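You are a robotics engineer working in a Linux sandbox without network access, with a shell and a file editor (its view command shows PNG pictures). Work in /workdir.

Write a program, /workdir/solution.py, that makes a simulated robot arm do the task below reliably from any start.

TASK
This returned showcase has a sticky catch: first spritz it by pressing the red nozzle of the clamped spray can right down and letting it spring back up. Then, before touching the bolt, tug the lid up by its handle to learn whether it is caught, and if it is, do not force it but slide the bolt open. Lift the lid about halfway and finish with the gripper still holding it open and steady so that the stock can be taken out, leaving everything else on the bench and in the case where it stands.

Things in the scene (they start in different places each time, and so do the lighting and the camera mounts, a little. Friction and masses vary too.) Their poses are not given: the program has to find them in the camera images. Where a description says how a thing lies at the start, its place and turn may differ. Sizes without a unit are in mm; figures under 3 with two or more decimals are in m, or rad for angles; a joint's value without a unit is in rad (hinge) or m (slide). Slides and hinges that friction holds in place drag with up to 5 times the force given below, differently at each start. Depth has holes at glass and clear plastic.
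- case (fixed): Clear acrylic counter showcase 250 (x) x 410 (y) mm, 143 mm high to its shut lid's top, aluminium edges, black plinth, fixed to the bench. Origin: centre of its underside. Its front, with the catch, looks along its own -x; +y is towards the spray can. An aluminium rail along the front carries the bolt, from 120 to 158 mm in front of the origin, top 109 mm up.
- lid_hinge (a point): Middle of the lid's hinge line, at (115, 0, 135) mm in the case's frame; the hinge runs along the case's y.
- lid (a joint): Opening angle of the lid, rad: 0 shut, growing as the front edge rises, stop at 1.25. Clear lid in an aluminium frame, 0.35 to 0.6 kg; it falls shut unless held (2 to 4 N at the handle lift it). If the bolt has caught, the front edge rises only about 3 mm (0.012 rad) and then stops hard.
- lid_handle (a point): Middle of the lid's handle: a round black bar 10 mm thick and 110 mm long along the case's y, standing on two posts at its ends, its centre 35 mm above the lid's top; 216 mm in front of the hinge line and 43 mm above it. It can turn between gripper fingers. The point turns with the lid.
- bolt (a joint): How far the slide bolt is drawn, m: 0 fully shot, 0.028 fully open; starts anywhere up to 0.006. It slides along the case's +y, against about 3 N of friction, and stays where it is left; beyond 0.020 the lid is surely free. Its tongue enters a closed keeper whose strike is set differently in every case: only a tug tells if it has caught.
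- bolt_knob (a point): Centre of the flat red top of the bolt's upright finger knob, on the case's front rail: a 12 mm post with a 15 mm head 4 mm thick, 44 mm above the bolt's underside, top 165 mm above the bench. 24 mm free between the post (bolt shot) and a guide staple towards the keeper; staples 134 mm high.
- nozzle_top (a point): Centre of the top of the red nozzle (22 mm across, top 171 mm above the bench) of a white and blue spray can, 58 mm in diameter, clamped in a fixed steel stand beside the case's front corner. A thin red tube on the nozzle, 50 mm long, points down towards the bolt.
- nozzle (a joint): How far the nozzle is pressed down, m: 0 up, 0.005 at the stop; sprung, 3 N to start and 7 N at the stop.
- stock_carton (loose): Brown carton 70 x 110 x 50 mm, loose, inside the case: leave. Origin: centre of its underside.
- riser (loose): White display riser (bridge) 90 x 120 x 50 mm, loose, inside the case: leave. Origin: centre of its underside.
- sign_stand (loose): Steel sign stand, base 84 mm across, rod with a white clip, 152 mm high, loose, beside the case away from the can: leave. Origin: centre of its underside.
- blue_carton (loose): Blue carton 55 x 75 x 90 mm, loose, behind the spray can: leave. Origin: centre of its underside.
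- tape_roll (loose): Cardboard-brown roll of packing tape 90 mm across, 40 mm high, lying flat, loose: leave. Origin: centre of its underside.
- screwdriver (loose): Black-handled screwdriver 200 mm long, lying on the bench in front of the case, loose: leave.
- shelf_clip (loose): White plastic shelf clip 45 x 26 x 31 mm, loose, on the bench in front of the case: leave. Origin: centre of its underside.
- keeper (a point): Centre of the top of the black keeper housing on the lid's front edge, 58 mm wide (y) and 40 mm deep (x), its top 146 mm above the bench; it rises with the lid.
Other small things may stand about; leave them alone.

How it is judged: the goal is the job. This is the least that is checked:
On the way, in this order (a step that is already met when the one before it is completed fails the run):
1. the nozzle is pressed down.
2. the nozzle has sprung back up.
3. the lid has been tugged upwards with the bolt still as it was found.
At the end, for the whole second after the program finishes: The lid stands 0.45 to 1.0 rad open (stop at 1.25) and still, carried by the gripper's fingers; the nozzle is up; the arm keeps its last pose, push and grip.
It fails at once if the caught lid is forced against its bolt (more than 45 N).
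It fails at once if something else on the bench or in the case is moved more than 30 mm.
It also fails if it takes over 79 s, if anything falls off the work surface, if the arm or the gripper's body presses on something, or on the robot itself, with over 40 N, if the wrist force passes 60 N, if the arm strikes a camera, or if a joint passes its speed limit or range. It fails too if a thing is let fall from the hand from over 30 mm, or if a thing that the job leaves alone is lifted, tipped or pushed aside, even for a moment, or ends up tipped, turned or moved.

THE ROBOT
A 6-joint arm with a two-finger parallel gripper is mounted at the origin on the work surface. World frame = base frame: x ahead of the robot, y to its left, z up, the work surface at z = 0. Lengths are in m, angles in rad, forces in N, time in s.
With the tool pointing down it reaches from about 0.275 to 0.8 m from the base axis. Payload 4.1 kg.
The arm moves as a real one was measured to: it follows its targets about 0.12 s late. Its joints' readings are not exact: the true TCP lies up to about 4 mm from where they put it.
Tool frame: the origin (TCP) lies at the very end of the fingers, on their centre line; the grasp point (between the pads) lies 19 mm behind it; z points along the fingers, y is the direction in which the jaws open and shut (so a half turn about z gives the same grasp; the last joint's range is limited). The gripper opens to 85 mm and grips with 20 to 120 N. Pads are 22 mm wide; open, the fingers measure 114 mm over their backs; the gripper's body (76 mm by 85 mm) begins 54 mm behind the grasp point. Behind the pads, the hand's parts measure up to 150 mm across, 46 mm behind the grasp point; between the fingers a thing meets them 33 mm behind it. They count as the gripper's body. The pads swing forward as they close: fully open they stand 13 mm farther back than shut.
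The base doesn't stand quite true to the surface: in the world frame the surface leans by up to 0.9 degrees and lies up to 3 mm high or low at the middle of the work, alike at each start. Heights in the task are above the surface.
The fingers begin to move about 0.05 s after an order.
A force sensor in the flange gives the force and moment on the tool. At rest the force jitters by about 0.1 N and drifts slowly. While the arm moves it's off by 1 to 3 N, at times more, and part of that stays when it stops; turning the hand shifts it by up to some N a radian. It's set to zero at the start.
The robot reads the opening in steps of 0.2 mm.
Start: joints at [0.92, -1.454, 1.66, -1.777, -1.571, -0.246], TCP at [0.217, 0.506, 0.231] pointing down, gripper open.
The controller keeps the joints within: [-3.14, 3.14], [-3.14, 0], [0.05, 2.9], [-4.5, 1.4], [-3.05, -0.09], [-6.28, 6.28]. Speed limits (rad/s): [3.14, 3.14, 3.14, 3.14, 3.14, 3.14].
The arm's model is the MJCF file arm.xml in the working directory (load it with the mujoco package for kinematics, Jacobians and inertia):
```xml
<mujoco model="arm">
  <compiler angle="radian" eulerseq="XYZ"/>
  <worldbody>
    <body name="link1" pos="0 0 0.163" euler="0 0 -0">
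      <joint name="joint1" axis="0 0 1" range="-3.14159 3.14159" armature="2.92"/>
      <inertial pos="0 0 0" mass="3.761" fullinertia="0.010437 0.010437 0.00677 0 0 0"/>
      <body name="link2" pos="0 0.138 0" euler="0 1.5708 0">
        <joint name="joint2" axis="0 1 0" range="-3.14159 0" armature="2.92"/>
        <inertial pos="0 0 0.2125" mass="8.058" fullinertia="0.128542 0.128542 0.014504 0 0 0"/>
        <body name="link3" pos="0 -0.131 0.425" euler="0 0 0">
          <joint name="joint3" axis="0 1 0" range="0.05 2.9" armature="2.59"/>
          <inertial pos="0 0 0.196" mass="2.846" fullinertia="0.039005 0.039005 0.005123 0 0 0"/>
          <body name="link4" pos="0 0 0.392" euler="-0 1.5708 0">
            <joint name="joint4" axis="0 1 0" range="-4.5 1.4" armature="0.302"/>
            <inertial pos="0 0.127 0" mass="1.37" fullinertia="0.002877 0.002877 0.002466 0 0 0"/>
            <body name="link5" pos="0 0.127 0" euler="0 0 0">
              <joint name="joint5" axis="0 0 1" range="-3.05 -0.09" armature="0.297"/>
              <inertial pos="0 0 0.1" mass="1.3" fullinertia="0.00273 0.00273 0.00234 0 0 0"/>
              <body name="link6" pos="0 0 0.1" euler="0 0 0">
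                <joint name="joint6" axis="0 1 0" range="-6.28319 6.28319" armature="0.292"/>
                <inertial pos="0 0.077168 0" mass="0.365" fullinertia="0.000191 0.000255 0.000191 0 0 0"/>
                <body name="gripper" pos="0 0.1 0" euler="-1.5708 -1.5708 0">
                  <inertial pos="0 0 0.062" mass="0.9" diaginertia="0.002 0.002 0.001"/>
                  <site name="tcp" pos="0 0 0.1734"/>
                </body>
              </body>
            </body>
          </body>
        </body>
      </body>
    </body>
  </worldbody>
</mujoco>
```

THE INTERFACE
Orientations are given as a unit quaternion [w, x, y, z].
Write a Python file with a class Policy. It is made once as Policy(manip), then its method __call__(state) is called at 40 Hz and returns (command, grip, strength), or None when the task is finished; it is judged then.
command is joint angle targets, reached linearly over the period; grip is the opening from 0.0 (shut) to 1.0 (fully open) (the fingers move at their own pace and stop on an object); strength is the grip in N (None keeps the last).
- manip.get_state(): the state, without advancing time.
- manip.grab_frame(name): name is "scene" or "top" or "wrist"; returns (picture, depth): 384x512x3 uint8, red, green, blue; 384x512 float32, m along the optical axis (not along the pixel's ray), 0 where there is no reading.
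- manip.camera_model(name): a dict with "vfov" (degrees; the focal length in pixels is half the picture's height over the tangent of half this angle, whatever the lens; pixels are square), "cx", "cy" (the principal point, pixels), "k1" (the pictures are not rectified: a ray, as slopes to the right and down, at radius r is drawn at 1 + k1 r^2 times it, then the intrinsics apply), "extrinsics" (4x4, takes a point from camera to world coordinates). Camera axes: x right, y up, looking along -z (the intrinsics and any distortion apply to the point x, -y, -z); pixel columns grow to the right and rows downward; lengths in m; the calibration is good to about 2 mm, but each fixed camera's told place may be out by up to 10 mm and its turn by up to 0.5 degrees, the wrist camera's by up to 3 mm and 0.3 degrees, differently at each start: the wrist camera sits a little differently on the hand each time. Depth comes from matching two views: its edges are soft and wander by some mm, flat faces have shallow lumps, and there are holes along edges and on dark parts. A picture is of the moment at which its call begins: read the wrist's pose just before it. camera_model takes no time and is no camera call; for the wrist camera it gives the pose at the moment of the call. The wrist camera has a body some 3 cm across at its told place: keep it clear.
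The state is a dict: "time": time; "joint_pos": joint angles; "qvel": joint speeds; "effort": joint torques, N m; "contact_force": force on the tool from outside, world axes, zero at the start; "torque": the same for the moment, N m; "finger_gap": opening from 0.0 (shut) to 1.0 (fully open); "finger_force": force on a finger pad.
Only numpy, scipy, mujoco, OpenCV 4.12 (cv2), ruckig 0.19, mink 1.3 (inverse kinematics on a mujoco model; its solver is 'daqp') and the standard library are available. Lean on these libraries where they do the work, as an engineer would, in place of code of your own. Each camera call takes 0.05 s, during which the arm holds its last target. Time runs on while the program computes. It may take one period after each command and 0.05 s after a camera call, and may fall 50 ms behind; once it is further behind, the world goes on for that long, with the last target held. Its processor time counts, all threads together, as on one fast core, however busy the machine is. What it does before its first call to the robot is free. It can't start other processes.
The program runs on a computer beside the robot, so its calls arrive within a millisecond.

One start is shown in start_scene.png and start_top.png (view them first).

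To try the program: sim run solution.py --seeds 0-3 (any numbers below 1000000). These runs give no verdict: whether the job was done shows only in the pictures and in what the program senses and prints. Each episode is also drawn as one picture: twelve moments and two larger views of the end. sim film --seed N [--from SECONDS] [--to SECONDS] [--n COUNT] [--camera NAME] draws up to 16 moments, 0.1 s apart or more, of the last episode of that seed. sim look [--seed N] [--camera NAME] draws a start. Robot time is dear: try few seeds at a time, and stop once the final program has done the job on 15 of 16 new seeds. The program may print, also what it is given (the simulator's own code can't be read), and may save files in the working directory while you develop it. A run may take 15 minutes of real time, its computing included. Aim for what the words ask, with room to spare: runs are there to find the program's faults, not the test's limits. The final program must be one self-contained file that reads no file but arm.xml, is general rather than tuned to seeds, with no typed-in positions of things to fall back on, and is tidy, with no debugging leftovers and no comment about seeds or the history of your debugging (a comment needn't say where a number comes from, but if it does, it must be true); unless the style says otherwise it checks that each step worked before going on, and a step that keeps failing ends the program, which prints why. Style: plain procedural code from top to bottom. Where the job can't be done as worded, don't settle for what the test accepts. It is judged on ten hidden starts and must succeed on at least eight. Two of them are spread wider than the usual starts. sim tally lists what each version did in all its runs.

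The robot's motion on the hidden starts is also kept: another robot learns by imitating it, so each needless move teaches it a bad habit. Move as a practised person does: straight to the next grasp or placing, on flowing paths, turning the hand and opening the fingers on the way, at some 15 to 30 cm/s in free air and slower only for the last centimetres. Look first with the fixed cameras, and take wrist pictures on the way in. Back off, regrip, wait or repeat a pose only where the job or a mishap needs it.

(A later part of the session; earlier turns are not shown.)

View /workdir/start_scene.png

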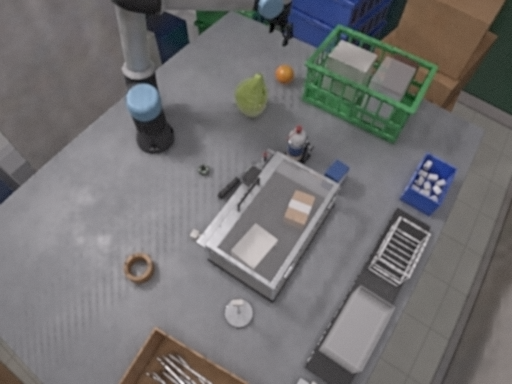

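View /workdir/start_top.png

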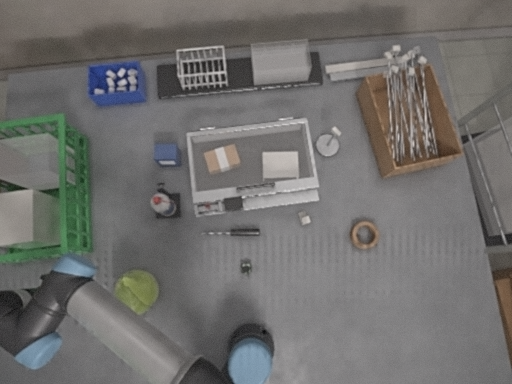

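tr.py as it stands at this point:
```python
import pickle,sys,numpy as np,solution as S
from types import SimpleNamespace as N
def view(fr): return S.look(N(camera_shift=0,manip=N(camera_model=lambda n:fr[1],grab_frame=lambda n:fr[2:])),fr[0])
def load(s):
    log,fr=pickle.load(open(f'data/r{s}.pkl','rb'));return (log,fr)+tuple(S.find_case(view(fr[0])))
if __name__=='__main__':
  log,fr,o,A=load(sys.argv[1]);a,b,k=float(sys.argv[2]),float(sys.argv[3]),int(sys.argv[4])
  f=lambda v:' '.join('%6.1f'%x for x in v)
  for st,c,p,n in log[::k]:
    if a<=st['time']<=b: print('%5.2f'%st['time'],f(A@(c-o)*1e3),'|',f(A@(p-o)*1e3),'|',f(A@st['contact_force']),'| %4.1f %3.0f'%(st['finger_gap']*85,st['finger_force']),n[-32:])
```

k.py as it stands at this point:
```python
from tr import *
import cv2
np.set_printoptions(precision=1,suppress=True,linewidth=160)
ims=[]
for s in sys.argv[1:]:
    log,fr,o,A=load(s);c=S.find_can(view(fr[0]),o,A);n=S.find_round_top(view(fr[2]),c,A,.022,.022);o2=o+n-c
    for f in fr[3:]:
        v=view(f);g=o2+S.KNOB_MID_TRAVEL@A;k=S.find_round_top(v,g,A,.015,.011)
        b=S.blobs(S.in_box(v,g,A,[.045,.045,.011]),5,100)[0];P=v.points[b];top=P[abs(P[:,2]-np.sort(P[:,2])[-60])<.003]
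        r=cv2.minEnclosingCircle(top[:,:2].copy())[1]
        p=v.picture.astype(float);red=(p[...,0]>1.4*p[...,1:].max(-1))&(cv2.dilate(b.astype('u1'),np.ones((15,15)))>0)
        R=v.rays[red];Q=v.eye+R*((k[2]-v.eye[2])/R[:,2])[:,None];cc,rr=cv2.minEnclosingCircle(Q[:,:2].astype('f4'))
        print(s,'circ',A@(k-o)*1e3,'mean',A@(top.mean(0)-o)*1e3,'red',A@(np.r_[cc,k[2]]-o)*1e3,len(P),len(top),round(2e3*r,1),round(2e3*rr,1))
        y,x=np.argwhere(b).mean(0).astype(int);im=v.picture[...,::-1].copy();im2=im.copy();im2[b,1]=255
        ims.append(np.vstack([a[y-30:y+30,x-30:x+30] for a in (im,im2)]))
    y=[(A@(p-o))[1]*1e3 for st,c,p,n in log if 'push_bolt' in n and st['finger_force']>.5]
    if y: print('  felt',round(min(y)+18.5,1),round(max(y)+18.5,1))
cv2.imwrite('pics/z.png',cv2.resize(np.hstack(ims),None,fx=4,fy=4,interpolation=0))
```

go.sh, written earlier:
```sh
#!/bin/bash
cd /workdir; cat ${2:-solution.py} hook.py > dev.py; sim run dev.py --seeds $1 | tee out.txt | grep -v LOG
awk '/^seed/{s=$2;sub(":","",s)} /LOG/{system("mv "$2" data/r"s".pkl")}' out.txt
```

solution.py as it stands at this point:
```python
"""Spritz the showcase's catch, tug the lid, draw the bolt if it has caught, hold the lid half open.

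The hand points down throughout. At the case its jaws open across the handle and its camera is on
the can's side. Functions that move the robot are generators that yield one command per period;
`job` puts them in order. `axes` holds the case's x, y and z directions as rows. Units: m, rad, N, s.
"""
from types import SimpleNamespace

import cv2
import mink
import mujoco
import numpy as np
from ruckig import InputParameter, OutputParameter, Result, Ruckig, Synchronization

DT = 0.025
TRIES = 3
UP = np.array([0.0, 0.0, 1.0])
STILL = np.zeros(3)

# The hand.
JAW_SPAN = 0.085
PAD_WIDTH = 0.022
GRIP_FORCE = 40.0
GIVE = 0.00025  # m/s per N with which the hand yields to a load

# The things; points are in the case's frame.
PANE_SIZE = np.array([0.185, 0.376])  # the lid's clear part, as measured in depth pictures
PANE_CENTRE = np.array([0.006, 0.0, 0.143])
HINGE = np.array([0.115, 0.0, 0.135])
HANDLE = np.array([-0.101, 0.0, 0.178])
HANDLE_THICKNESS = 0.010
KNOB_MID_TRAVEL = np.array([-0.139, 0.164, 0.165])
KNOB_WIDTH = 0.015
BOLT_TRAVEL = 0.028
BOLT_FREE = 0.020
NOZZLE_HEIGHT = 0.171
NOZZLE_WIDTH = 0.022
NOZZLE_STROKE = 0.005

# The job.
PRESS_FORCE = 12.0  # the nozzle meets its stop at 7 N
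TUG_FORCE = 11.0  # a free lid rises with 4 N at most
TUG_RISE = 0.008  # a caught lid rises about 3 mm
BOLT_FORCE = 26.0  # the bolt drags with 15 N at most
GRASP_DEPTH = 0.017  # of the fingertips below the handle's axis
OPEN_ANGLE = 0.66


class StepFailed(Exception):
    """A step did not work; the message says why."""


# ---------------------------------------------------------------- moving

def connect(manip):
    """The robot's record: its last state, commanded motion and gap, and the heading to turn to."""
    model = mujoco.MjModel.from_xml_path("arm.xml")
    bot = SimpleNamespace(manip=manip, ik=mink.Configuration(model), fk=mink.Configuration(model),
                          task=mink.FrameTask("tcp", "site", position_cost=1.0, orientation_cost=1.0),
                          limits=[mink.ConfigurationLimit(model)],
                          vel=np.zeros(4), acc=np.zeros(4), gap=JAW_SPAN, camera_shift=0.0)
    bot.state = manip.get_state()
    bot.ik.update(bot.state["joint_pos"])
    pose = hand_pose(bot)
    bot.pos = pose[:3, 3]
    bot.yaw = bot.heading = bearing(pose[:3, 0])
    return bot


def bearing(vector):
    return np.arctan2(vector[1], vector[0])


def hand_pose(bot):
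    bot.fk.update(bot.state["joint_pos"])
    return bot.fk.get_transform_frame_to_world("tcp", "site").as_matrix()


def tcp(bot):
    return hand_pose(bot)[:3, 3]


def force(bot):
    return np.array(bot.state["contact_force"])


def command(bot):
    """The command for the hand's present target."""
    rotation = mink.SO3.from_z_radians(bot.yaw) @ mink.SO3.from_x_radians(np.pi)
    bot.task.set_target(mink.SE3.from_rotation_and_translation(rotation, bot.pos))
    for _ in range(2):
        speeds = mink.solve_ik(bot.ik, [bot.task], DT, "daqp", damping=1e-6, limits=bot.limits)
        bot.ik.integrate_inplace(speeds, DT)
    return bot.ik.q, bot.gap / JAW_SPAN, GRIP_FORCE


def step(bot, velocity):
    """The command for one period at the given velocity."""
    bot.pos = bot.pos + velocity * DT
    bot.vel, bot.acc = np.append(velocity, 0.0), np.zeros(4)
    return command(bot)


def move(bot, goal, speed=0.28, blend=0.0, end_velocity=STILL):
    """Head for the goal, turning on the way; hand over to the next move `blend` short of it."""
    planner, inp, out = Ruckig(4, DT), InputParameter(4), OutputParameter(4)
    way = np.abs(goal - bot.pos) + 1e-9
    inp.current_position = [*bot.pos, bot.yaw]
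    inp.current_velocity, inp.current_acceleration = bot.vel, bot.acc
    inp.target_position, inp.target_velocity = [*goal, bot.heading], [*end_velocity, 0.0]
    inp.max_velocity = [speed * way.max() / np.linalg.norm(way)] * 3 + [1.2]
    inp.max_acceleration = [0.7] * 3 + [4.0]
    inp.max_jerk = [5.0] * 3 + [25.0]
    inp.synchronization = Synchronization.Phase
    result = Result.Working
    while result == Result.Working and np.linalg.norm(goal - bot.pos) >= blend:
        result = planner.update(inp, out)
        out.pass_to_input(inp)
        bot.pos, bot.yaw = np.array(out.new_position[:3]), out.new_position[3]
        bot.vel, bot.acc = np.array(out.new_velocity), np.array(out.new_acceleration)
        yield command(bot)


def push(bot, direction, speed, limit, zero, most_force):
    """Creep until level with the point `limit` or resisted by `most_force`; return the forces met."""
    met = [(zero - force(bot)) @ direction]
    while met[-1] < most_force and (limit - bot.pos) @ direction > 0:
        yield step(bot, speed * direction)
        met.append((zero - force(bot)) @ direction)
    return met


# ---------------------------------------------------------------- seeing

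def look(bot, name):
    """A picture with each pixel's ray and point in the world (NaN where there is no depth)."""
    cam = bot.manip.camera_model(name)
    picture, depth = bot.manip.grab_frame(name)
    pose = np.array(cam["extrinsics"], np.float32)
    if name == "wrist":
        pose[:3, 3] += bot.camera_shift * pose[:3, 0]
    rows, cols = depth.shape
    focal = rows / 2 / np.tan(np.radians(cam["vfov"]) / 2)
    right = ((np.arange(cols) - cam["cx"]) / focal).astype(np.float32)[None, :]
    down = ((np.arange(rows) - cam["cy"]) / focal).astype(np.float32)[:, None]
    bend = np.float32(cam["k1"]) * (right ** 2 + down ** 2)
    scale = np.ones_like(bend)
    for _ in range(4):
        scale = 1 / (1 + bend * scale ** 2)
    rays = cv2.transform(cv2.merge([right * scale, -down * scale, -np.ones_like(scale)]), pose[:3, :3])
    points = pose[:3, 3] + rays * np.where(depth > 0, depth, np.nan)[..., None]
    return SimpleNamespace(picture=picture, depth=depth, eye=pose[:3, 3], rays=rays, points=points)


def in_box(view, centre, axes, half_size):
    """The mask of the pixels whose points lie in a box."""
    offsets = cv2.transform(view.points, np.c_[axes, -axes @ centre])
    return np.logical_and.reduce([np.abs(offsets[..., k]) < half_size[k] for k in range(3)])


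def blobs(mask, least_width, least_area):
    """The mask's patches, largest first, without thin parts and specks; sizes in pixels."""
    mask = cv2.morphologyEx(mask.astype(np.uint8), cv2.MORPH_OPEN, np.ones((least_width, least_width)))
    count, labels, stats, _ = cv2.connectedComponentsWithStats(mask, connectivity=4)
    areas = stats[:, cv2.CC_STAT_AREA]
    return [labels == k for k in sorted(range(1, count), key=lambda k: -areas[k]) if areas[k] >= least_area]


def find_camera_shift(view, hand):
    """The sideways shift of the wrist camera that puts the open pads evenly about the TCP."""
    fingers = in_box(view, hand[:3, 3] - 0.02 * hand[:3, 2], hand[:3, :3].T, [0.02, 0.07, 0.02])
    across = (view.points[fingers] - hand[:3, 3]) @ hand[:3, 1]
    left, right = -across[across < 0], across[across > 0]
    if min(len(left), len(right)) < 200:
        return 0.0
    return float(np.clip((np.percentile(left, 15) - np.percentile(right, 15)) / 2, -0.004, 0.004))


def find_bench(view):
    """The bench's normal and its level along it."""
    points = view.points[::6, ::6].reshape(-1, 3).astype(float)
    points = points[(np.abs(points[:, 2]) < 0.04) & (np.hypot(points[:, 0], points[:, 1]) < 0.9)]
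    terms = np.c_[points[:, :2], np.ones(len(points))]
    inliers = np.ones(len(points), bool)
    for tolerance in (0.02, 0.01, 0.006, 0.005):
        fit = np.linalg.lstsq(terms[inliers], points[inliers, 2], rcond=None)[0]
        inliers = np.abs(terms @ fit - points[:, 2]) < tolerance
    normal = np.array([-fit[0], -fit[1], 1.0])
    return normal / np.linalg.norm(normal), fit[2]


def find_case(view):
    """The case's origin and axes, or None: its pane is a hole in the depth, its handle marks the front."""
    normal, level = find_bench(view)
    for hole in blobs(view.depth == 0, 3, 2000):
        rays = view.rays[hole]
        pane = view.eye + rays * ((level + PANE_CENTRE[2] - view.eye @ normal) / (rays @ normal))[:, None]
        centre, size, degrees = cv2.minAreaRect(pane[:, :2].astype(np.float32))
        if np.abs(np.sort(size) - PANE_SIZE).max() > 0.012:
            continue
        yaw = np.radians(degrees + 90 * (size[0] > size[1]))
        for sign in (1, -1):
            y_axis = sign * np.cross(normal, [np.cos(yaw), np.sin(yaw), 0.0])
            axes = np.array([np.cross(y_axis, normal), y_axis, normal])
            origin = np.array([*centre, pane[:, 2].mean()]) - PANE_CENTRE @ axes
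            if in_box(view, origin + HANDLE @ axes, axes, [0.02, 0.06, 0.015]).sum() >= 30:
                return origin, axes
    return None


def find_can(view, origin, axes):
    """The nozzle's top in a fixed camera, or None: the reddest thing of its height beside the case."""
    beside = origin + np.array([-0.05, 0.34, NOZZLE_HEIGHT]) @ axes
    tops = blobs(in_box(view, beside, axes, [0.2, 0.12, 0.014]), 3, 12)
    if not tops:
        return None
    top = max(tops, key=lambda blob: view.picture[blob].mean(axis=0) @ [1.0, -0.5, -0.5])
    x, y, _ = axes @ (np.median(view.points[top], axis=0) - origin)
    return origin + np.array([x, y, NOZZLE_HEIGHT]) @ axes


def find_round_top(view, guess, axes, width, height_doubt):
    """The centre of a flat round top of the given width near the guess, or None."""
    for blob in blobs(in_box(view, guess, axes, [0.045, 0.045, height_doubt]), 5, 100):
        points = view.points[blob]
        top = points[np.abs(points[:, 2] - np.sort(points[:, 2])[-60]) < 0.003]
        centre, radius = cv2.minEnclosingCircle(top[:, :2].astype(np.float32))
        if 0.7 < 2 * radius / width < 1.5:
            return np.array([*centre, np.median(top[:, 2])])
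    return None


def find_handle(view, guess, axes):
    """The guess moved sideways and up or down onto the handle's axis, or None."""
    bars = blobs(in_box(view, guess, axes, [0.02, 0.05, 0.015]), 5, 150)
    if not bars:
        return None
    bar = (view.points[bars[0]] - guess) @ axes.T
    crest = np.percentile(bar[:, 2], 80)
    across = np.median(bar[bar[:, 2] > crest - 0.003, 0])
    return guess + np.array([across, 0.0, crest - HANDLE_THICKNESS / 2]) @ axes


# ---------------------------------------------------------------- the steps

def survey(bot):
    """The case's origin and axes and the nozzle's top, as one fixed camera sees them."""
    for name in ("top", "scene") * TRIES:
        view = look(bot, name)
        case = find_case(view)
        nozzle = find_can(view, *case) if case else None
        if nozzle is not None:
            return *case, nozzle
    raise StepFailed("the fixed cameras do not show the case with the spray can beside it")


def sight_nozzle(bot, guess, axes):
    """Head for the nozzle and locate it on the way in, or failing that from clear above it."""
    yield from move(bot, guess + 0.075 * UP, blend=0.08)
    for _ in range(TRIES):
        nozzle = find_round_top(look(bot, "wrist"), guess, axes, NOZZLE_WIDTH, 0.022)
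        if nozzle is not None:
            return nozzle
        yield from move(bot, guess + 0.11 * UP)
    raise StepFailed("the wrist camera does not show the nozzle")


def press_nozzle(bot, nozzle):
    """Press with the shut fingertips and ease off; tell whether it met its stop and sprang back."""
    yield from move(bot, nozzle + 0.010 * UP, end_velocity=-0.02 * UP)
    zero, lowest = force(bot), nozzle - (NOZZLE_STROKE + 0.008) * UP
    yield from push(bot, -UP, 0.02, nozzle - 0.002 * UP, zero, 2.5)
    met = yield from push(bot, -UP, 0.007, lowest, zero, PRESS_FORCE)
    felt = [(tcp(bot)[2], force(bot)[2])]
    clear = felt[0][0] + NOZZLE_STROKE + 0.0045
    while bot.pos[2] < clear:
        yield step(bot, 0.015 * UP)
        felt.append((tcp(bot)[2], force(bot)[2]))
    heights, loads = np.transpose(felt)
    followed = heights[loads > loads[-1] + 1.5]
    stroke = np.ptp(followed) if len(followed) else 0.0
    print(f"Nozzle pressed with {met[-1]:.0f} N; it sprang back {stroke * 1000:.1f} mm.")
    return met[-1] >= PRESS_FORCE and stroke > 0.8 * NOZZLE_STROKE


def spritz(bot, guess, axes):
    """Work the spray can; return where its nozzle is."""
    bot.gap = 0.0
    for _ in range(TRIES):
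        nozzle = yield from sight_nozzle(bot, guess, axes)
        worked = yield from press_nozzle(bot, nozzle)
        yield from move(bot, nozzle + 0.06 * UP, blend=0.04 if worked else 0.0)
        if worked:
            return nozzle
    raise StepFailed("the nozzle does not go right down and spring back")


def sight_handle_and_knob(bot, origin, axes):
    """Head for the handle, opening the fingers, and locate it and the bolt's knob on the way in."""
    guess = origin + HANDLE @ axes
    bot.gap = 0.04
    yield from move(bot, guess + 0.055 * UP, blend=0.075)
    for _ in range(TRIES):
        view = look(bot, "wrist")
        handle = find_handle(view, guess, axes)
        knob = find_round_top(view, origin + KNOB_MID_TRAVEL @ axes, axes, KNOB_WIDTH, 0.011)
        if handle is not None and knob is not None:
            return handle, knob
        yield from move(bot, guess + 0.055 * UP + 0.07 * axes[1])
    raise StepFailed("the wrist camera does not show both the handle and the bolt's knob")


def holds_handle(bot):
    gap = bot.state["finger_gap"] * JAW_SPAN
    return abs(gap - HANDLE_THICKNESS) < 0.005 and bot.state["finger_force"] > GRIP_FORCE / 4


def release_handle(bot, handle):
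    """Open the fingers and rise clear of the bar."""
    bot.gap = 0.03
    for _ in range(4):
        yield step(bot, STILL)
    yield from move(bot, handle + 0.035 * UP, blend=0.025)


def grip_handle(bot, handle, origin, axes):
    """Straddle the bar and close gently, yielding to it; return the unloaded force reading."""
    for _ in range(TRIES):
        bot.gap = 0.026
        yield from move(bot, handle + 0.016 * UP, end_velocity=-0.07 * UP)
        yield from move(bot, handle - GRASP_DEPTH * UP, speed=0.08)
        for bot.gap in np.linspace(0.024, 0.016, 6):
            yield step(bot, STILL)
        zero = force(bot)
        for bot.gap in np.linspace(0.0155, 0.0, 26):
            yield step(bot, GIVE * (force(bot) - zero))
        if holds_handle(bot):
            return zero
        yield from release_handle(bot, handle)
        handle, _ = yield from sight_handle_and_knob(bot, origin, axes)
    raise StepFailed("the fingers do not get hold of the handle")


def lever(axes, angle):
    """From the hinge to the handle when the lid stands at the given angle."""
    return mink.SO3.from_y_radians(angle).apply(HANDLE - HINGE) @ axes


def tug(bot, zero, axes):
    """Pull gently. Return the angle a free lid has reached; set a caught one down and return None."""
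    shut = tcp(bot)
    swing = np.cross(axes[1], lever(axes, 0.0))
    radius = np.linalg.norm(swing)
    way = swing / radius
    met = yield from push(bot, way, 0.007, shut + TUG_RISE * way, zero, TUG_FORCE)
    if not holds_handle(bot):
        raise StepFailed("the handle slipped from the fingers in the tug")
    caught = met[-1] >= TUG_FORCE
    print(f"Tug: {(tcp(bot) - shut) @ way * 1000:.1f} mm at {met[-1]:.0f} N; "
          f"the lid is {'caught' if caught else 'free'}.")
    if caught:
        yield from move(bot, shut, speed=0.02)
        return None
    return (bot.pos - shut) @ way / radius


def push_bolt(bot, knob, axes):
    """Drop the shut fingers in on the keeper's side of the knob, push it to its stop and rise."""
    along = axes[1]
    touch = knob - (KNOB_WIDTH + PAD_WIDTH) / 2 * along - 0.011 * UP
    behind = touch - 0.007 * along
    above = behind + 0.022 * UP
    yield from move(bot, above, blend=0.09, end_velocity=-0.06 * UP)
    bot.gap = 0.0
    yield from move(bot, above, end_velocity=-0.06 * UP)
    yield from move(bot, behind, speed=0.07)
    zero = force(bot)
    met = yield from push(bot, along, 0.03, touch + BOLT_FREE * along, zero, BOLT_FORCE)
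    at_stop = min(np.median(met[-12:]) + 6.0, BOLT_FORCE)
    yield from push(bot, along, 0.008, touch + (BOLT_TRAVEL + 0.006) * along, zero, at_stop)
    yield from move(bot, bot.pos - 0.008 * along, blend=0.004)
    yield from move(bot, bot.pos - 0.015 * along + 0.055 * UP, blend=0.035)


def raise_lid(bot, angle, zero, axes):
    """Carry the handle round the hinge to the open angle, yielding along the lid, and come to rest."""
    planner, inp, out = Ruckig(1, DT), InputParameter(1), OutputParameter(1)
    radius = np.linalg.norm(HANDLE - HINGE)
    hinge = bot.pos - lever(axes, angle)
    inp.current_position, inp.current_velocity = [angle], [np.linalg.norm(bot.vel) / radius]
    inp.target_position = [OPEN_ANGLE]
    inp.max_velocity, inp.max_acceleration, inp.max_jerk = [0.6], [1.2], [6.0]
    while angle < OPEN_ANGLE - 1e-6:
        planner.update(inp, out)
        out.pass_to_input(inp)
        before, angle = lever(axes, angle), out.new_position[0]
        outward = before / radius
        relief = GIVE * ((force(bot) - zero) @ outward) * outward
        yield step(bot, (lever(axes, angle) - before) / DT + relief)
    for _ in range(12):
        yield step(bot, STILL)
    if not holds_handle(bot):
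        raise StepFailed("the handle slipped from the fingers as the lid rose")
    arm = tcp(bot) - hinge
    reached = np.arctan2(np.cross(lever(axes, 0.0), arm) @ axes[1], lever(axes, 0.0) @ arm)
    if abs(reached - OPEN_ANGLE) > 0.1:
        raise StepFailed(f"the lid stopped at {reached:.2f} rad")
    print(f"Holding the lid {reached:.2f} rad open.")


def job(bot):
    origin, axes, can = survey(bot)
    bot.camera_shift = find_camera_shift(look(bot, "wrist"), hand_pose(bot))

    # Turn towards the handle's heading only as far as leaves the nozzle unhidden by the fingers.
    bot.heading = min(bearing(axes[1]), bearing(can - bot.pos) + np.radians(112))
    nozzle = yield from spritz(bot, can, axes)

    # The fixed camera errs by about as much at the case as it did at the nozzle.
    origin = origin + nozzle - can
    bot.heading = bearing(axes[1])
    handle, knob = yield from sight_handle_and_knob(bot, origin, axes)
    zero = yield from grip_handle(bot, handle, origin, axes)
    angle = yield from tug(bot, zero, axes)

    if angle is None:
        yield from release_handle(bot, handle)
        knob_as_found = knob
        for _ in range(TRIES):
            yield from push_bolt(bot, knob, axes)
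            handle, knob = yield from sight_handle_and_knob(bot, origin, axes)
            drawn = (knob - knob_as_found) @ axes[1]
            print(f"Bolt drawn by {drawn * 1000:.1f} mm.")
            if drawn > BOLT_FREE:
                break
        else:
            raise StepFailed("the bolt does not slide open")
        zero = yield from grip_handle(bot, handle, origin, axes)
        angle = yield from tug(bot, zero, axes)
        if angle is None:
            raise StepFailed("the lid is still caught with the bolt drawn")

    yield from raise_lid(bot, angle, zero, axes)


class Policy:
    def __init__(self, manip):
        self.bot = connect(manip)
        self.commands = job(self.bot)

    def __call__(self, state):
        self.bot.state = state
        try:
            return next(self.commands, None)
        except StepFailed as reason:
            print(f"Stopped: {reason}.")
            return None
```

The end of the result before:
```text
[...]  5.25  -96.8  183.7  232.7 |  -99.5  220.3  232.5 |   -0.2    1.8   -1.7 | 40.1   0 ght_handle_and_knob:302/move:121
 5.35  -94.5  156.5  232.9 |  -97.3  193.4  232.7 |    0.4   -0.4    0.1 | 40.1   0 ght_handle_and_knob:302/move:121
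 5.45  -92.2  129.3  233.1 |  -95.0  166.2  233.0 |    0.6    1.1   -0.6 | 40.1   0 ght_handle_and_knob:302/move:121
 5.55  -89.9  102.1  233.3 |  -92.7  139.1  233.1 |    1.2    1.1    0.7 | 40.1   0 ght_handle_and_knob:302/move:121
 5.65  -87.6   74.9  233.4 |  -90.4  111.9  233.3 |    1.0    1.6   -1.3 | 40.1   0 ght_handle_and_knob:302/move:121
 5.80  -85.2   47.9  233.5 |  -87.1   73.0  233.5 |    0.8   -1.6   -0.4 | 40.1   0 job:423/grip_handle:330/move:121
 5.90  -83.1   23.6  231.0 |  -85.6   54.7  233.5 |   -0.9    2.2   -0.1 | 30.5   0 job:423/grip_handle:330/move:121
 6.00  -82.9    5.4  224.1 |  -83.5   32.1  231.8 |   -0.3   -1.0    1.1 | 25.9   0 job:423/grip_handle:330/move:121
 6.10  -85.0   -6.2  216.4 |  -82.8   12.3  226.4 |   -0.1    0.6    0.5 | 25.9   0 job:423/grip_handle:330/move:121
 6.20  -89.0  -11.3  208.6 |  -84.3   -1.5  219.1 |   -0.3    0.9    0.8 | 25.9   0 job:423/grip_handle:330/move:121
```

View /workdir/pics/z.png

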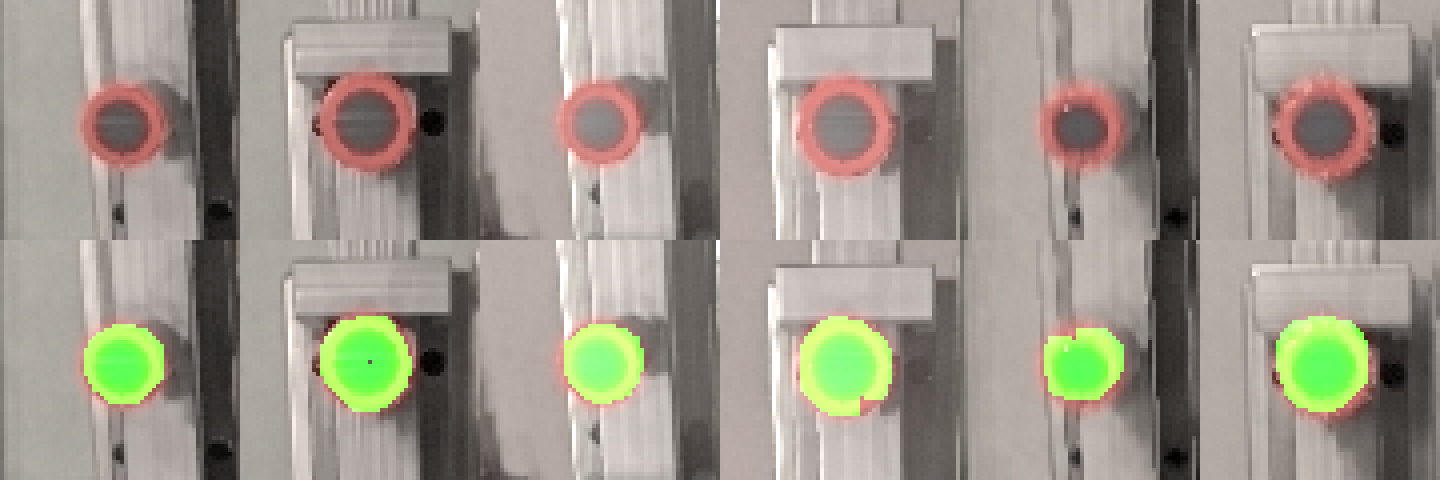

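```bash
cd /workdir; python - <<'E'
s=open('solution.py').read()
def r(a,b):
    global s
    assert s.count(a)==1,a
    s=s.replace(a,b)
r('''        centre, radius = cv2.minEnclosingCircle(top[:, :2].astype(np.float32))
        if 0.7 < 2 * radius / width < 1.5:
            return np.array([*centre, np.median(top[:, 2])])
''','''        diameters = 4 * top[:, :2].std(axis=0)
        if np.abs(diameters / width - 1).max() < 0.4:
            return top.mean(axis=0)
''')
r("        points = view.points[blob]\n","        points = view.points[blob].astype(float)\n")
r("def blobs(mask, least_width, least_area):","def blobs(mask, least_area):")
r("The mask's patches, largest first, without thin parts and specks; sizes in pixels.","The mask's patches of at least so many pixels, largest first, without their thin parts.")
r("np.ones((least_width, least_width))","np.ones((3, 3))")
r(", 3, 2000)",", 2000)");r(", 3, 12)",", 12)");r(", 5, 100)",", 100)");r(", 5, 150)",", 150)")
r("TUG_FORCE = 11.0  # a free lid rises with 4 N at most","TUG_FORCE = 13.0  # a free lid weighs on the handle with 4 N at most")
r("TUG_RISE = 0.008","TUG_RISE = 0.007")
r("touch - 0.007 * along","touch - 0.005 * along")
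r("touch + BOLT_FREE * along","touch + (BOLT_TRAVEL - 0.004) * along")
r("(BOLT_TRAVEL + 0.006)","(BOLT_TRAVEL + 0.010)")
r("met[-12:]","met[-16:]")
open('solution.py','w').write(s)
E
./go.sh 100-105 | grep -v drawn,
cat > m.py <<'E'
from tr import *
import re
for s in sys.argv[1:]:
    log,fr,o,A=load(s);pk={}
    for st,c,p,n in log:
        k=[x for x in re.findall('([a-z_]+):',n) if x not in('job','spritz','move','push')];k=k[0][:10] if k else '-'
        pk[k]=max(pk.get(k,0),round(float(np.linalg.norm(st['contact_force']))))
    print(s,o.round(2),round(np.degrees(S.bearing(A[0]))),len(fr),'dt',np.diff([l[0]['time'] for l in log]).max().round(3),pk,'gap',round(log[-1][0]['finger_gap']*85,1))
E
python m.py 100 101 102 103 104 105
```

```text
seed 100: ran (19.72 s)
  peaks (forces smoothed over 0.04 s; joint_speed as a share of its limit): {'wrist_N': 23.13, 'joint_speed': 0.29}
  printed:
    Nozzle pressed with 14 N; it sprang back 5.2 mm.
    Tug: 2.9 mm at 15 N; the lid is caught.
    Bolt drawn by 27.4 mm.
    Tug: 6.0 mm at 5 N; the lid is free.
    Holding the lid 0.66 rad open.
seed 101: ran (19.52 s)
  peaks (forces smoothed over 0.04 s; joint_speed as a share of its limit): {'wrist_N': 23.89, 'joint_speed': 0.22}
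  printed:
    Nozzle pressed with 12 N; it sprang back 5.2 mm.
    Tug: 2.8 mm at 14 N; the lid is caught.
    Bolt drawn by 25.1 mm.
    Tug: 6.0 mm at 5 N; the lid is free.
    Holding the lid 0.66 rad open.
seed 102: ran (12.17 s)
  peaks (forces smoothed over 0.04 s; joint_speed as a share of its limit): {'wrist_N': 16.09, 'joint_speed': 0.18}
  printed:
    Nozzle pressed with 12 N; it sprang back 5.2 mm.
    Tug: 6.0 mm at 5 N; the lid is free.
    Holding the lid 0.66 rad open.
seed 103: ran (19.35 s)
  peaks (forces smoothed over 0.04 s; joint_speed as a share of its limit): {'wrist_N': 22.86, 'joint_speed': 0.31}
  printed:
    Nozzle pressed with 14 N; it sprang back 5.2 mm.
    Tug: 2.8 mm at 14 N; the lid is caught.
    Bolt drawn by 26.9 mm.
    Tug: 6.1 mm at 5 N; the lid is free.
    Holding the lid 0.66 rad open.
seed 104: ran (19.37 s)
  peaks (forces smoothed over 0.04 s; joint_speed as a share of its limit): {'wrist_N': 22.0, 'joint_speed': 0.28}
  printed:
    Nozzle pressed with 14 N; it sprang back 5.2 mm.
    Tug: 2.9 mm at 15 N; the lid is caught.
    Bolt drawn by 24.6 mm.
    Tug: 6.0 mm at 4 N; the lid is free.
    Holding the lid 0.66 rad open.
seed 105: ran (18.85 s)
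  peaks (forces smoothed over 0.04 s; joint_speed as a share of its limit): {'wrist_N': 24.02, 'joint_speed': 0.25}
  printed:
    Nozzle pressed with 14 N; it sprang back 5.1 mm.
    Tug: 2.8 mm at 15 N; the lid is caught.
    Bolt drawn by 25.3 mm.
    Tug: 6.1 mm at 4 N; the lid is free.
    Holding the lid 0.66 rad open.
6 run
100 [ 0.61 -0.05  0.  ] 7 5 dt 0.125 {'sight_nozz': 2, 'press_nozz': 19, '-': 6, 'sight_hand': 4, 'grip_handl': 6, 'tug': 25, 'release_ha': 5, 'push_bolt': 19, 'raise_lid': 11} gap 8.5
101 [ 0.56 -0.11 -0.  ] -12 5 dt 0.125 {'sight_nozz': 3, 'press_nozz': 17, '-': 9, 'sight_hand': 3, 'grip_handl': 21, 'tug': 25, 'release_ha': 4, 'push_bolt': 22, 'raise_lid': 12} gap 8.5
102 [ 0.54 -0.17  0.01] -32 4 dt 0.125 {'sight_nozz': 3, 'press_nozz': 16, '-': 6, 'sight_hand': 3, 'grip_handl': 19, 'tug': 5, 'raise_lid': 12} gap 8.5
103 [ 0.6  -0.01 -0.  ] 9 5 dt 0.125 {'sight_nozz': 3, 'press_nozz': 19, '-': 7, 'sight_hand': 4, 'grip_handl': 12, 'tug': 24, 'release_ha': 3, 'push_bolt': 17, 'raise_lid': 10} gap 8.5
104 [ 0.62 -0.06 -0.01] 6 5 dt 0.125 {'sight_nozz': 2, 'press_nozz': 19, '-': 6, 'sight_hand': 3, 'grip_handl': 14, 'tug': 23, 'release_ha': 3, 'push_bolt': 16, 'raise_lid': 12} gap 8.5
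105 [ 0.6   0.09 -0.  ] 8 5 dt 0.125 {'sight_nozz': 4, 'press_nozz': 18, '-': 10, 'sight_hand': 4, 'grip_handl': 18, 'tug': 25, 'release_ha': 4, 'push_bolt': 22, 'raise_lid': 13} gap 8.5
```

```bash
cd /workdir; cat > g.py <<'E'
from tr import *
import cv2
np.set_printoptions(precision=1,suppress=True,linewidth=160)
ims=[]
for s in sys.argv[1:]:
    log,fr,o,A=load(s);segs=[];prev=False
    for l in log:
        g='grip_handle' in l[3]
        if g and not prev: segs.append([])
        if g: segs[-1].append(l)
        prev=g
    for g in segs:
        mv=[l for l in g if 'move' in l[3]];k=max(g,key=lambda l:np.linalg.norm(l[0]['contact_force']))
        print(s,'descent pk',max(np.linalg.norm(l[0]['contact_force']) for l in mv).round(1),'pk',A@k[0]['contact_force'],'gap',round(k[0]['finger_gap']*85,1),'shift',A@(g[-1][2]-mv[-1][1])*1e3,'end',A@g[-1][0]['contact_force'])
    ims.append(fr[2][2][...,::-1])
cv2.imwrite('pics/z.png',np.vstack([np.hstack(ims[:3]),np.hstack(ims[3:6])]))
E
python g.py 100 101 102 103 104 105; python k.py 100 101 103 104 105 | cut -c1-40;python g.py 100 101 102 103 104 105 >/dev/null; ls pics
```

View /workdir/pics/z.png

```text
100 descent pk 2.9 pk [-3.6  1.   4.9] gap 9.5 shift [-0.4 -0.   0.1] end [1.  0.5 0.2]
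100 descent pk 3.9 pk [ 3.9  1.2 -0. ] gap 10.0 shift [0.2 0.  0.1] end [2.  1.4 1.3]
101 descent pk 3.4 pk [-17.9  -0.1  10.8] gap 9.5 shift [-1.1  0.   0.1] end [-2.7 -0.9 -2.3]
101 descent pk 2.8 pk [-3.7 -0.2  3.3] gap 8.9 shift [-0.1  0.   0.1] end [-1.3 -1.   0.9]
102 descent pk 2.7 pk [-15.6  -1.3  10.9] gap 9.5 shift [-1.   0.   0.1] end [-1.5  0.5 -1.7]
103 descent pk 3.4 pk [-9.2  2.7  7. ] gap 9.5 shift [-0.6  0.   0.1] end [-1.3  1.1 -0.6]
103 descent pk 4.1 pk [-0.6  3.9 -1.2] gap 37.6 shift [ 0.2 -0.   0.1] end [0.3 1.8 0.8]
104 descent pk 2.4 pk [-11.6   2.    7.4] gap 9.5 shift [-0.8  0.   0.1] end [-2.2  0.7 -0.9]
104 descent pk 3.1 pk [-3.6  1.2  3.5] gap 9.5 shift [-0.2  0.   0.1] end [-0.2  0.4  0.2]
105 descent pk 3.6 pk [-15.9   0.8   9.3] gap 9.5 shift [-0.9  0.   0.1] end [-3.9  0.3 -1.2]
105 descent pk 4.6 pk [-4.1  2.  -0.4] gap 34.2 shift [0.1 0.  0.1] end [-2.1  0.3  0.7]
all_scene.png
all_top.png
film_10_0.png
film_10_1.png
film_11_0.png
film_14_0.png
film_14_1.png
film_14_2.png
film_20_100.png
film_20_101.png
film_20_102.png
film_20_103.png
film_20_104.png
film_20_105.png
part_0_0.png
z.png
Traceback (most recent call last):
  File "/workdir/k.py", line 9, in <module>
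    b=S.blobs(S.in_box(v,g,A,[.045,.045,.011]),5,100)[0];P=v.points[b];top=P[abs(P[:,2]-np.sort(P[:,2])[-60])<.003]
      ~~~~~~~^^^^^^^^^^^^^^^^^^^^^^^^^^^^^^^^^^^^^^^^
TypeError: blobs() takes 2 positional arguments but 3 were given
```

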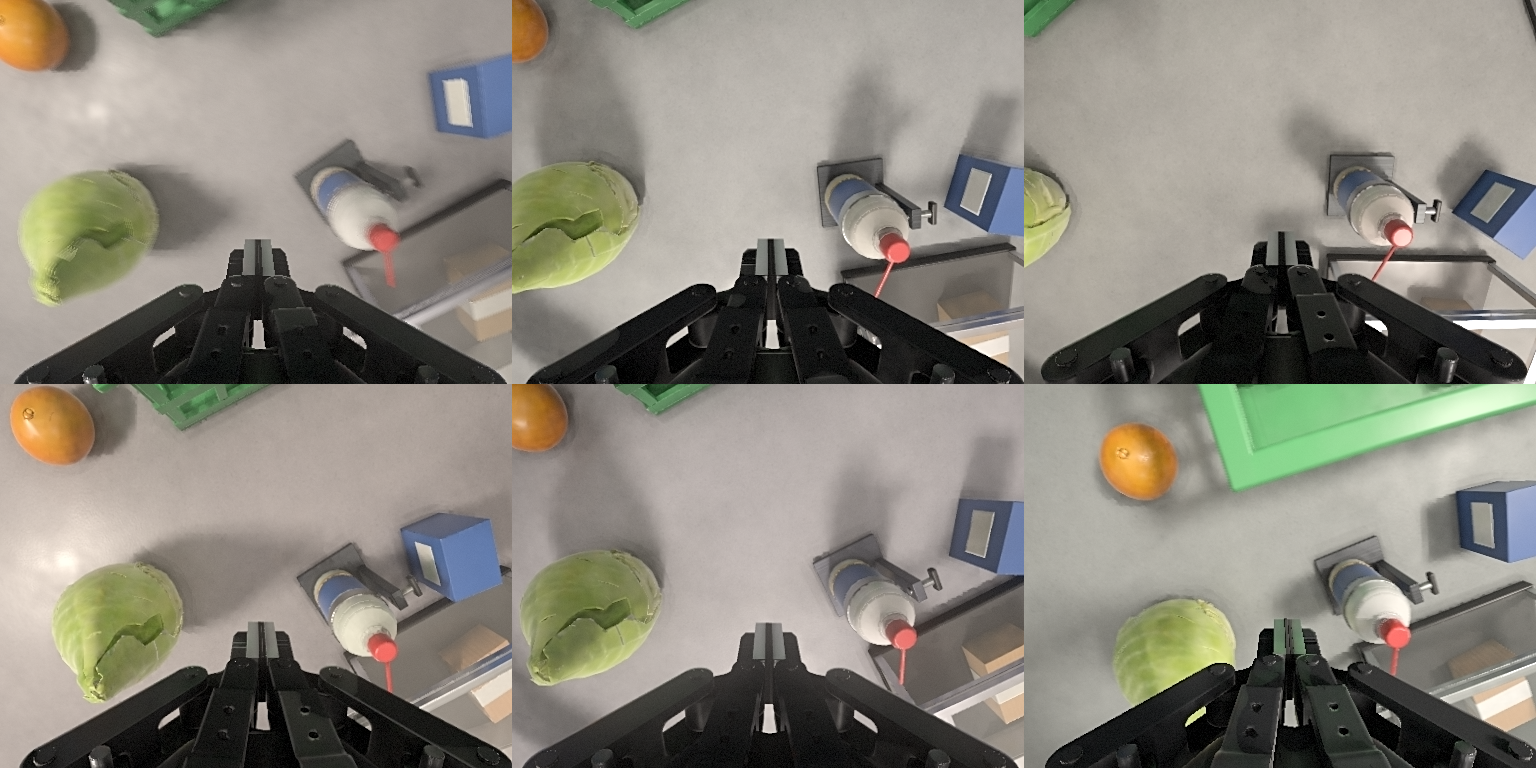

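```bash
cd /workdir; sim run solution.py --seeds 106-115 | grep -v 'printed:' | sed 's/(forces.*limit)//' | grep -v 'drawn,'; python - <<'E'
import cv2,glob,numpy as np
ims=[cv2.resize(cv2.imread(glob.glob(f'pics/film_*_{s}.png')[-1])[675:],(800,300),interpolation=cv2.INTER_AREA) for s in range(100,116)]
for k in (0,1): cv2.imwrite(f'pics/end{k}.png',np.vstack([np.hstack(ims[i:i+2]) for i in range(8*k,8*k+8,2)]))
E
sim tally
```

View /workdir/pics/end0.png

View /workdir/pics/end1.png

```text
seed 106: ran (12.2 s)
  peaks : {'wrist_N': 15.11, 'joint_speed': 0.19}
    Nozzle pressed with 13 N; it sprang back 5.1 mm.
    Tug: 5.9 mm at 5 N; the lid is free.
    Holding the lid 0.66 rad open.
seed 107: ran (11.72 s)
  peaks : {'wrist_N': 16.42, 'joint_speed': 0.3}
    Nozzle pressed with 13 N; it sprang back 5.2 mm.
    Tug: 6.1 mm at 5 N; the lid is free.
    Holding the lid 0.66 rad open.
seed 108: ran (19.55 s)
  peaks : {'wrist_N': 21.85, 'joint_speed': 0.17}
    Nozzle pressed with 13 N; it sprang back 5.1 mm.
    Tug: 2.8 mm at 14 N; the lid is caught.
    Bolt drawn by 22.5 mm.
    Tug: 6.1 mm at 5 N; the lid is free.
    Holding the lid 0.66 rad open.
seed 109: ran (19.37 s)
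  peaks : {'wrist_N': 22.92, 'joint_speed': 0.25}
    Nozzle pressed with 14 N; it sprang back 5.2 mm.
    Tug: 2.8 mm at 14 N; the lid is caught.
    Bolt drawn by 27.2 mm.
    Tug: 6.1 mm at 4 N; the lid is free.
    Holding the lid 0.66 rad open.
seed 110: ran (19.22 s)
  peaks : {'wrist_N': 24.05, 'joint_speed': 0.33}
    Nozzle pressed with 14 N; it sprang back 5.2 mm.
    Tug: 2.8 mm at 14 N; the lid is caught.
    Bolt drawn by 25.7 mm.
    Tug: 6.0 mm at 5 N; the lid is free.
    Holding the lid 0.66 rad open.
seed 111: ran (19.9 s)
  peaks : {'wrist_N': 24.33, 'joint_speed': 0.23}
    Nozzle pressed with 13 N; it sprang back 5.2 mm.
    Tug: 2.9 mm at 15 N; the lid is caught.
    Bolt drawn by 27.3 mm.
    Tug: 6.1 mm at 5 N; the lid is free.
    Holding the lid 0.66 rad open.
seed 112: ran (19.45 s)
  peaks : {'wrist_N': 22.19, 'joint_speed': 0.2}
    Nozzle pressed with 13 N; it sprang back 5.0 mm.
    Tug: 2.8 mm at 13 N; the lid is caught.
    Bolt drawn by 27.0 mm.
    Tug: 6.2 mm at 5 N; the lid is free.
    Holding the lid 0.66 rad open.
seed 113: ran (18.75 s)
  peaks : {'wrist_N': 23.32, 'joint_speed': 0.33}
    Nozzle pressed with 13 N; it sprang back 5.3 mm.
    Tug: 2.8 mm at 14 N; the lid is caught.
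    Bolt drawn by 23.2 mm.
    Tug: 6.1 mm at 6 N; the lid is free.
    Holding the lid 0.66 rad open.
seed 114: ran (19.9 s)
  peaks : {'wrist_N': 20.57, 'joint_speed': 0.2}
    Nozzle pressed with 14 N; it sprang back 5.0 mm.
    Tug: 2.8 mm at 13 N; the lid is caught.
    Bolt drawn by 27.8 mm.
    Tug: 6.0 mm at 6 N; the lid is free.
    Holding the lid 0.66 rad open.
seed 115: ran (11.17 s)
  peaks : {'wrist_N': 19.51, 'joint_speed': 0.53}
    Nozzle pressed with 15 N; it sprang back 5.2 mm.
    Tug: 6.0 mm at 5 N; the lid is free.
    Holding the lid 0.66 rad open.
10 run
version 1, cap.py: 8 runs, on seeds 0-7; peak wrist force 0 N, highest fall 0 mm, largest shift of a thing to be left alone 0 mm
version 2, dev.py: 2 runs, on seeds 0-1; peak wrist force 60 N, highest fall 0 mm, largest shift of a thing to be left alone 0 mm
version 3, dev.py: 1 runs, on seeds 0; peak wrist force 31 N, highest fall 0 mm, largest shift of a thing to be left alone 0 mm
version 4, dev.py: 3 runs, on seeds 0-2; peak wrist force 24 N, highest fall 0 mm, largest shift of a thing to be left alone 0 mm
version 5, dev.py: 6 runs, on seeds 100-105; peak wrist force 24 N, highest fall 0 mm, largest shift of a thing to be left alone 0 mm
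version 6, solution.py as it stands: 10 runs, on seeds 106-115; peak wrist force 24 N, highest fall 0 mm, largest shift of a thing to be left alone 0 mm
```

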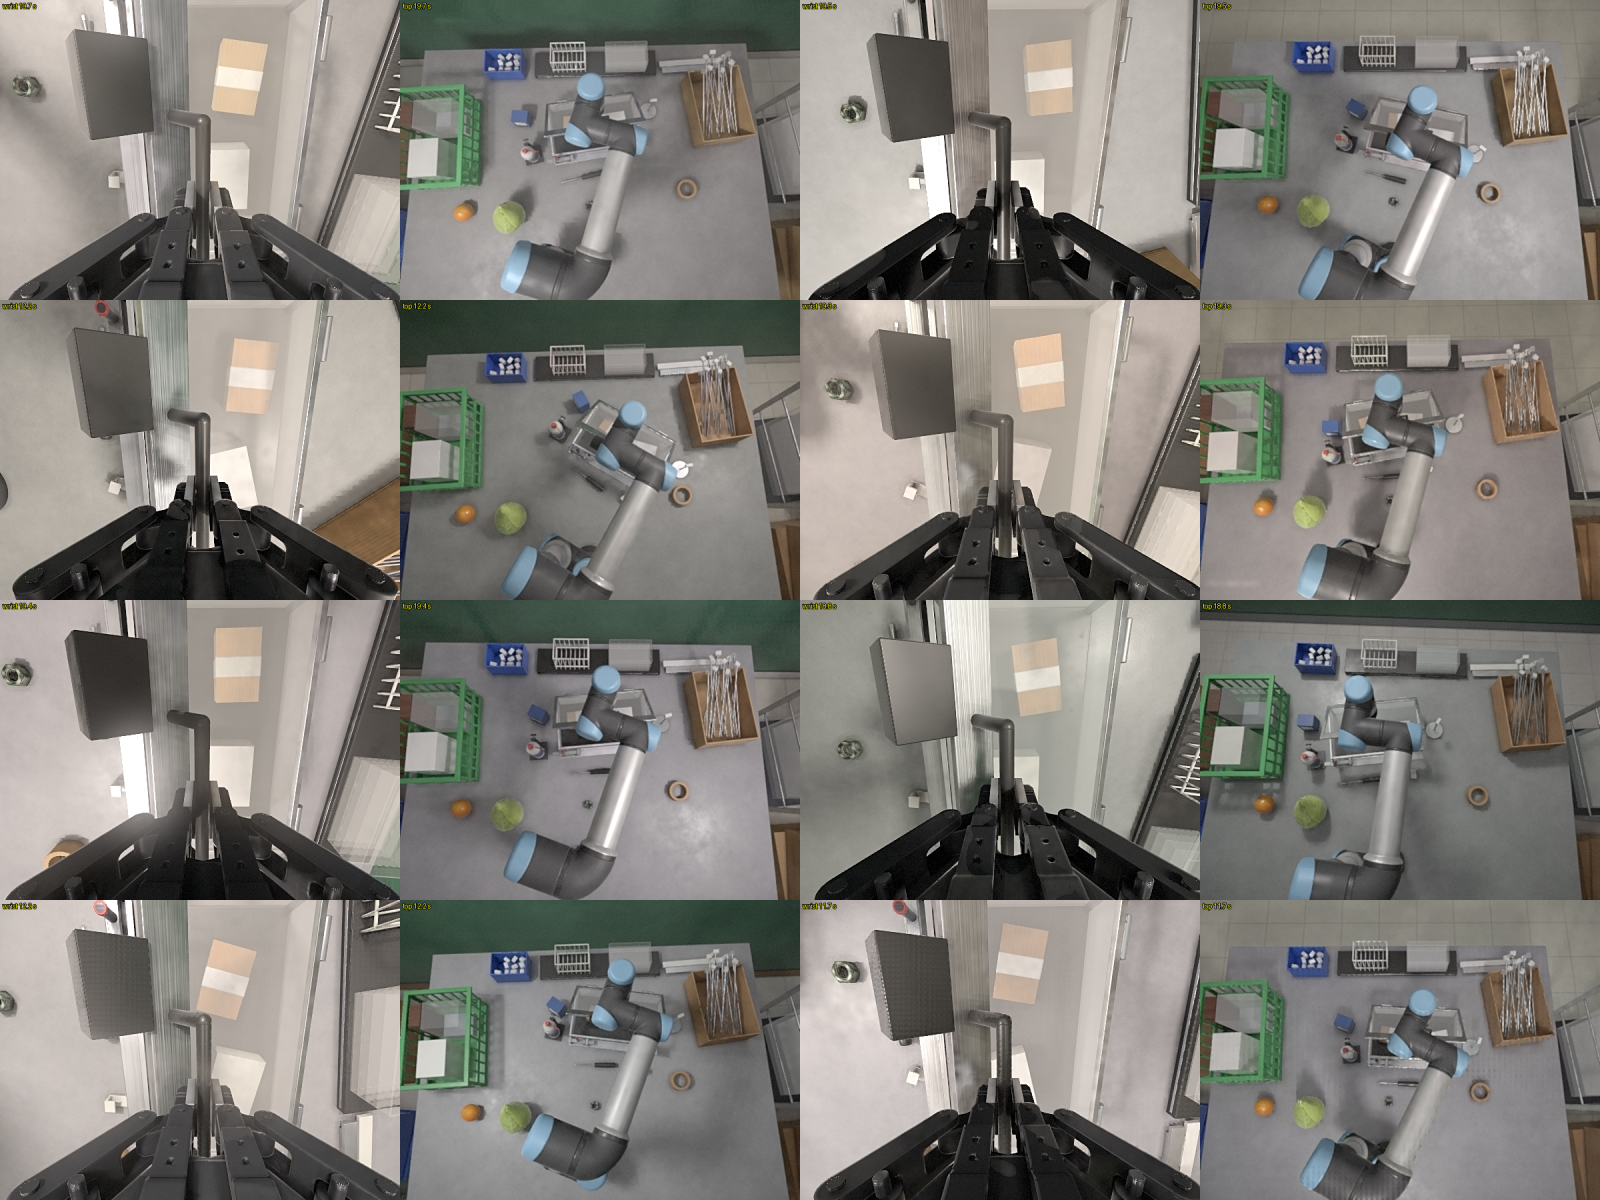

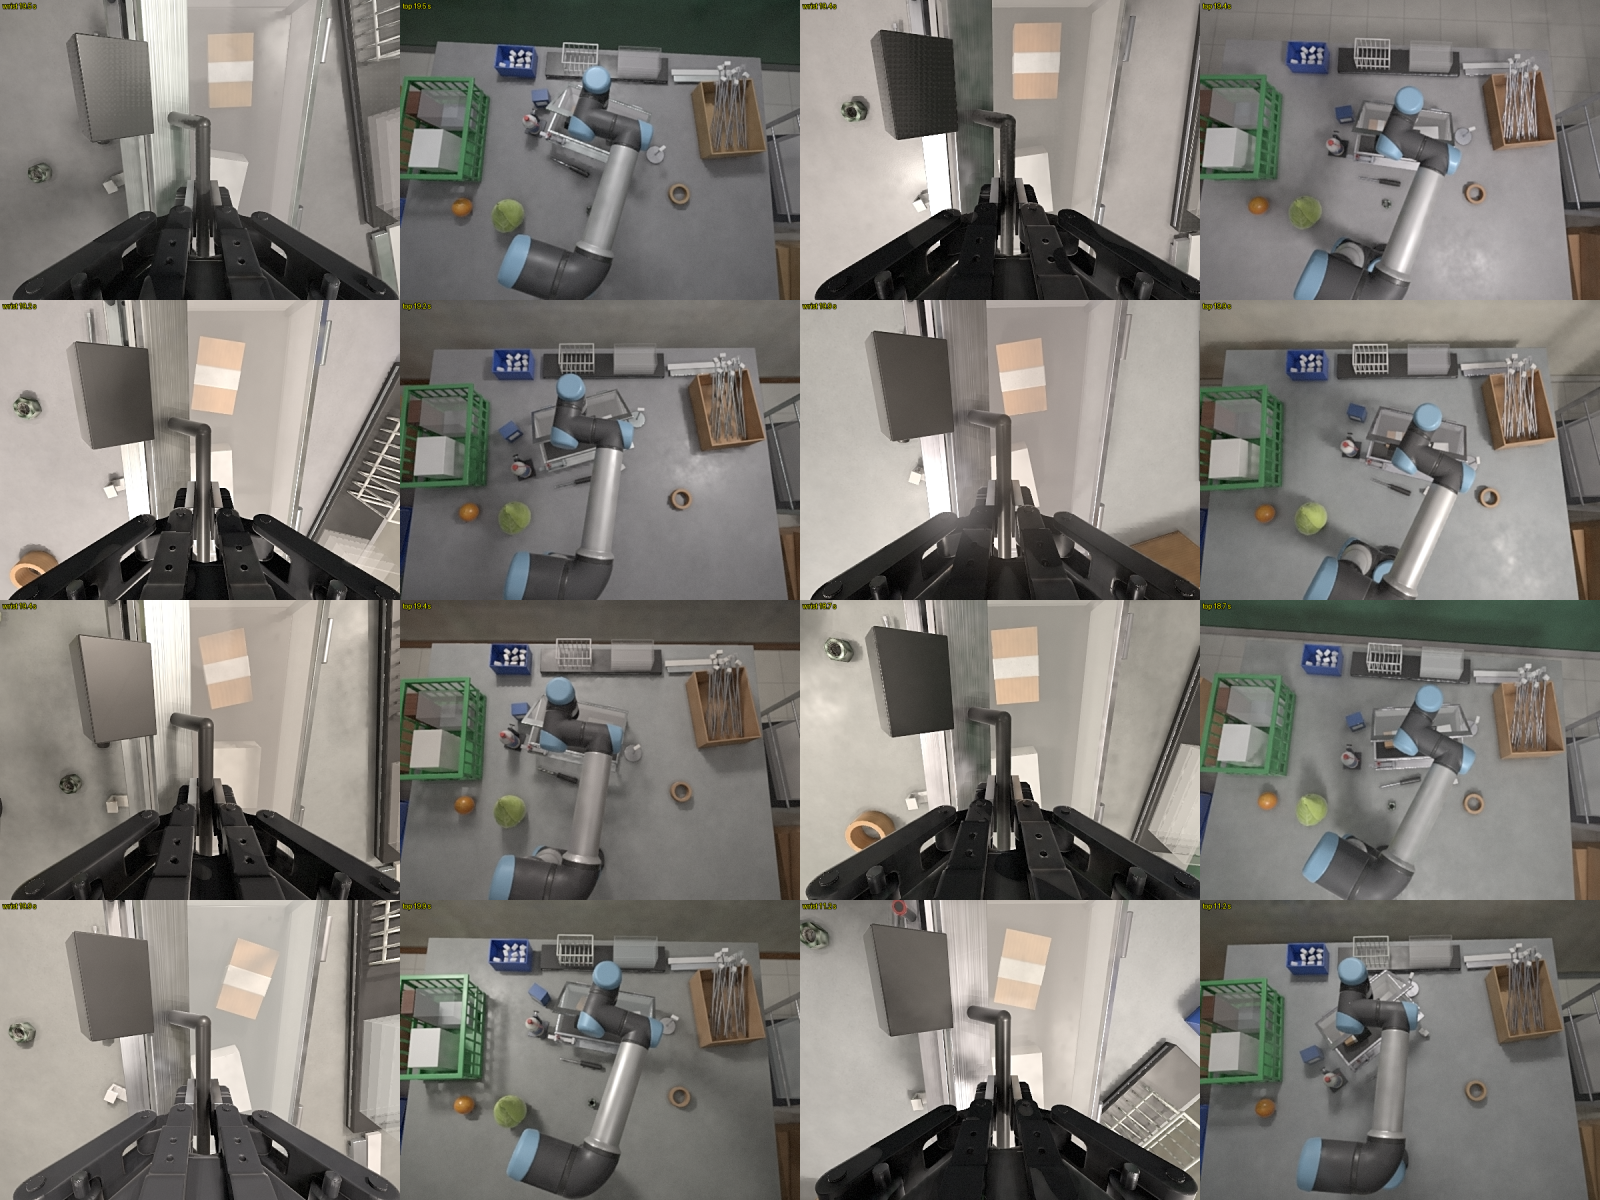

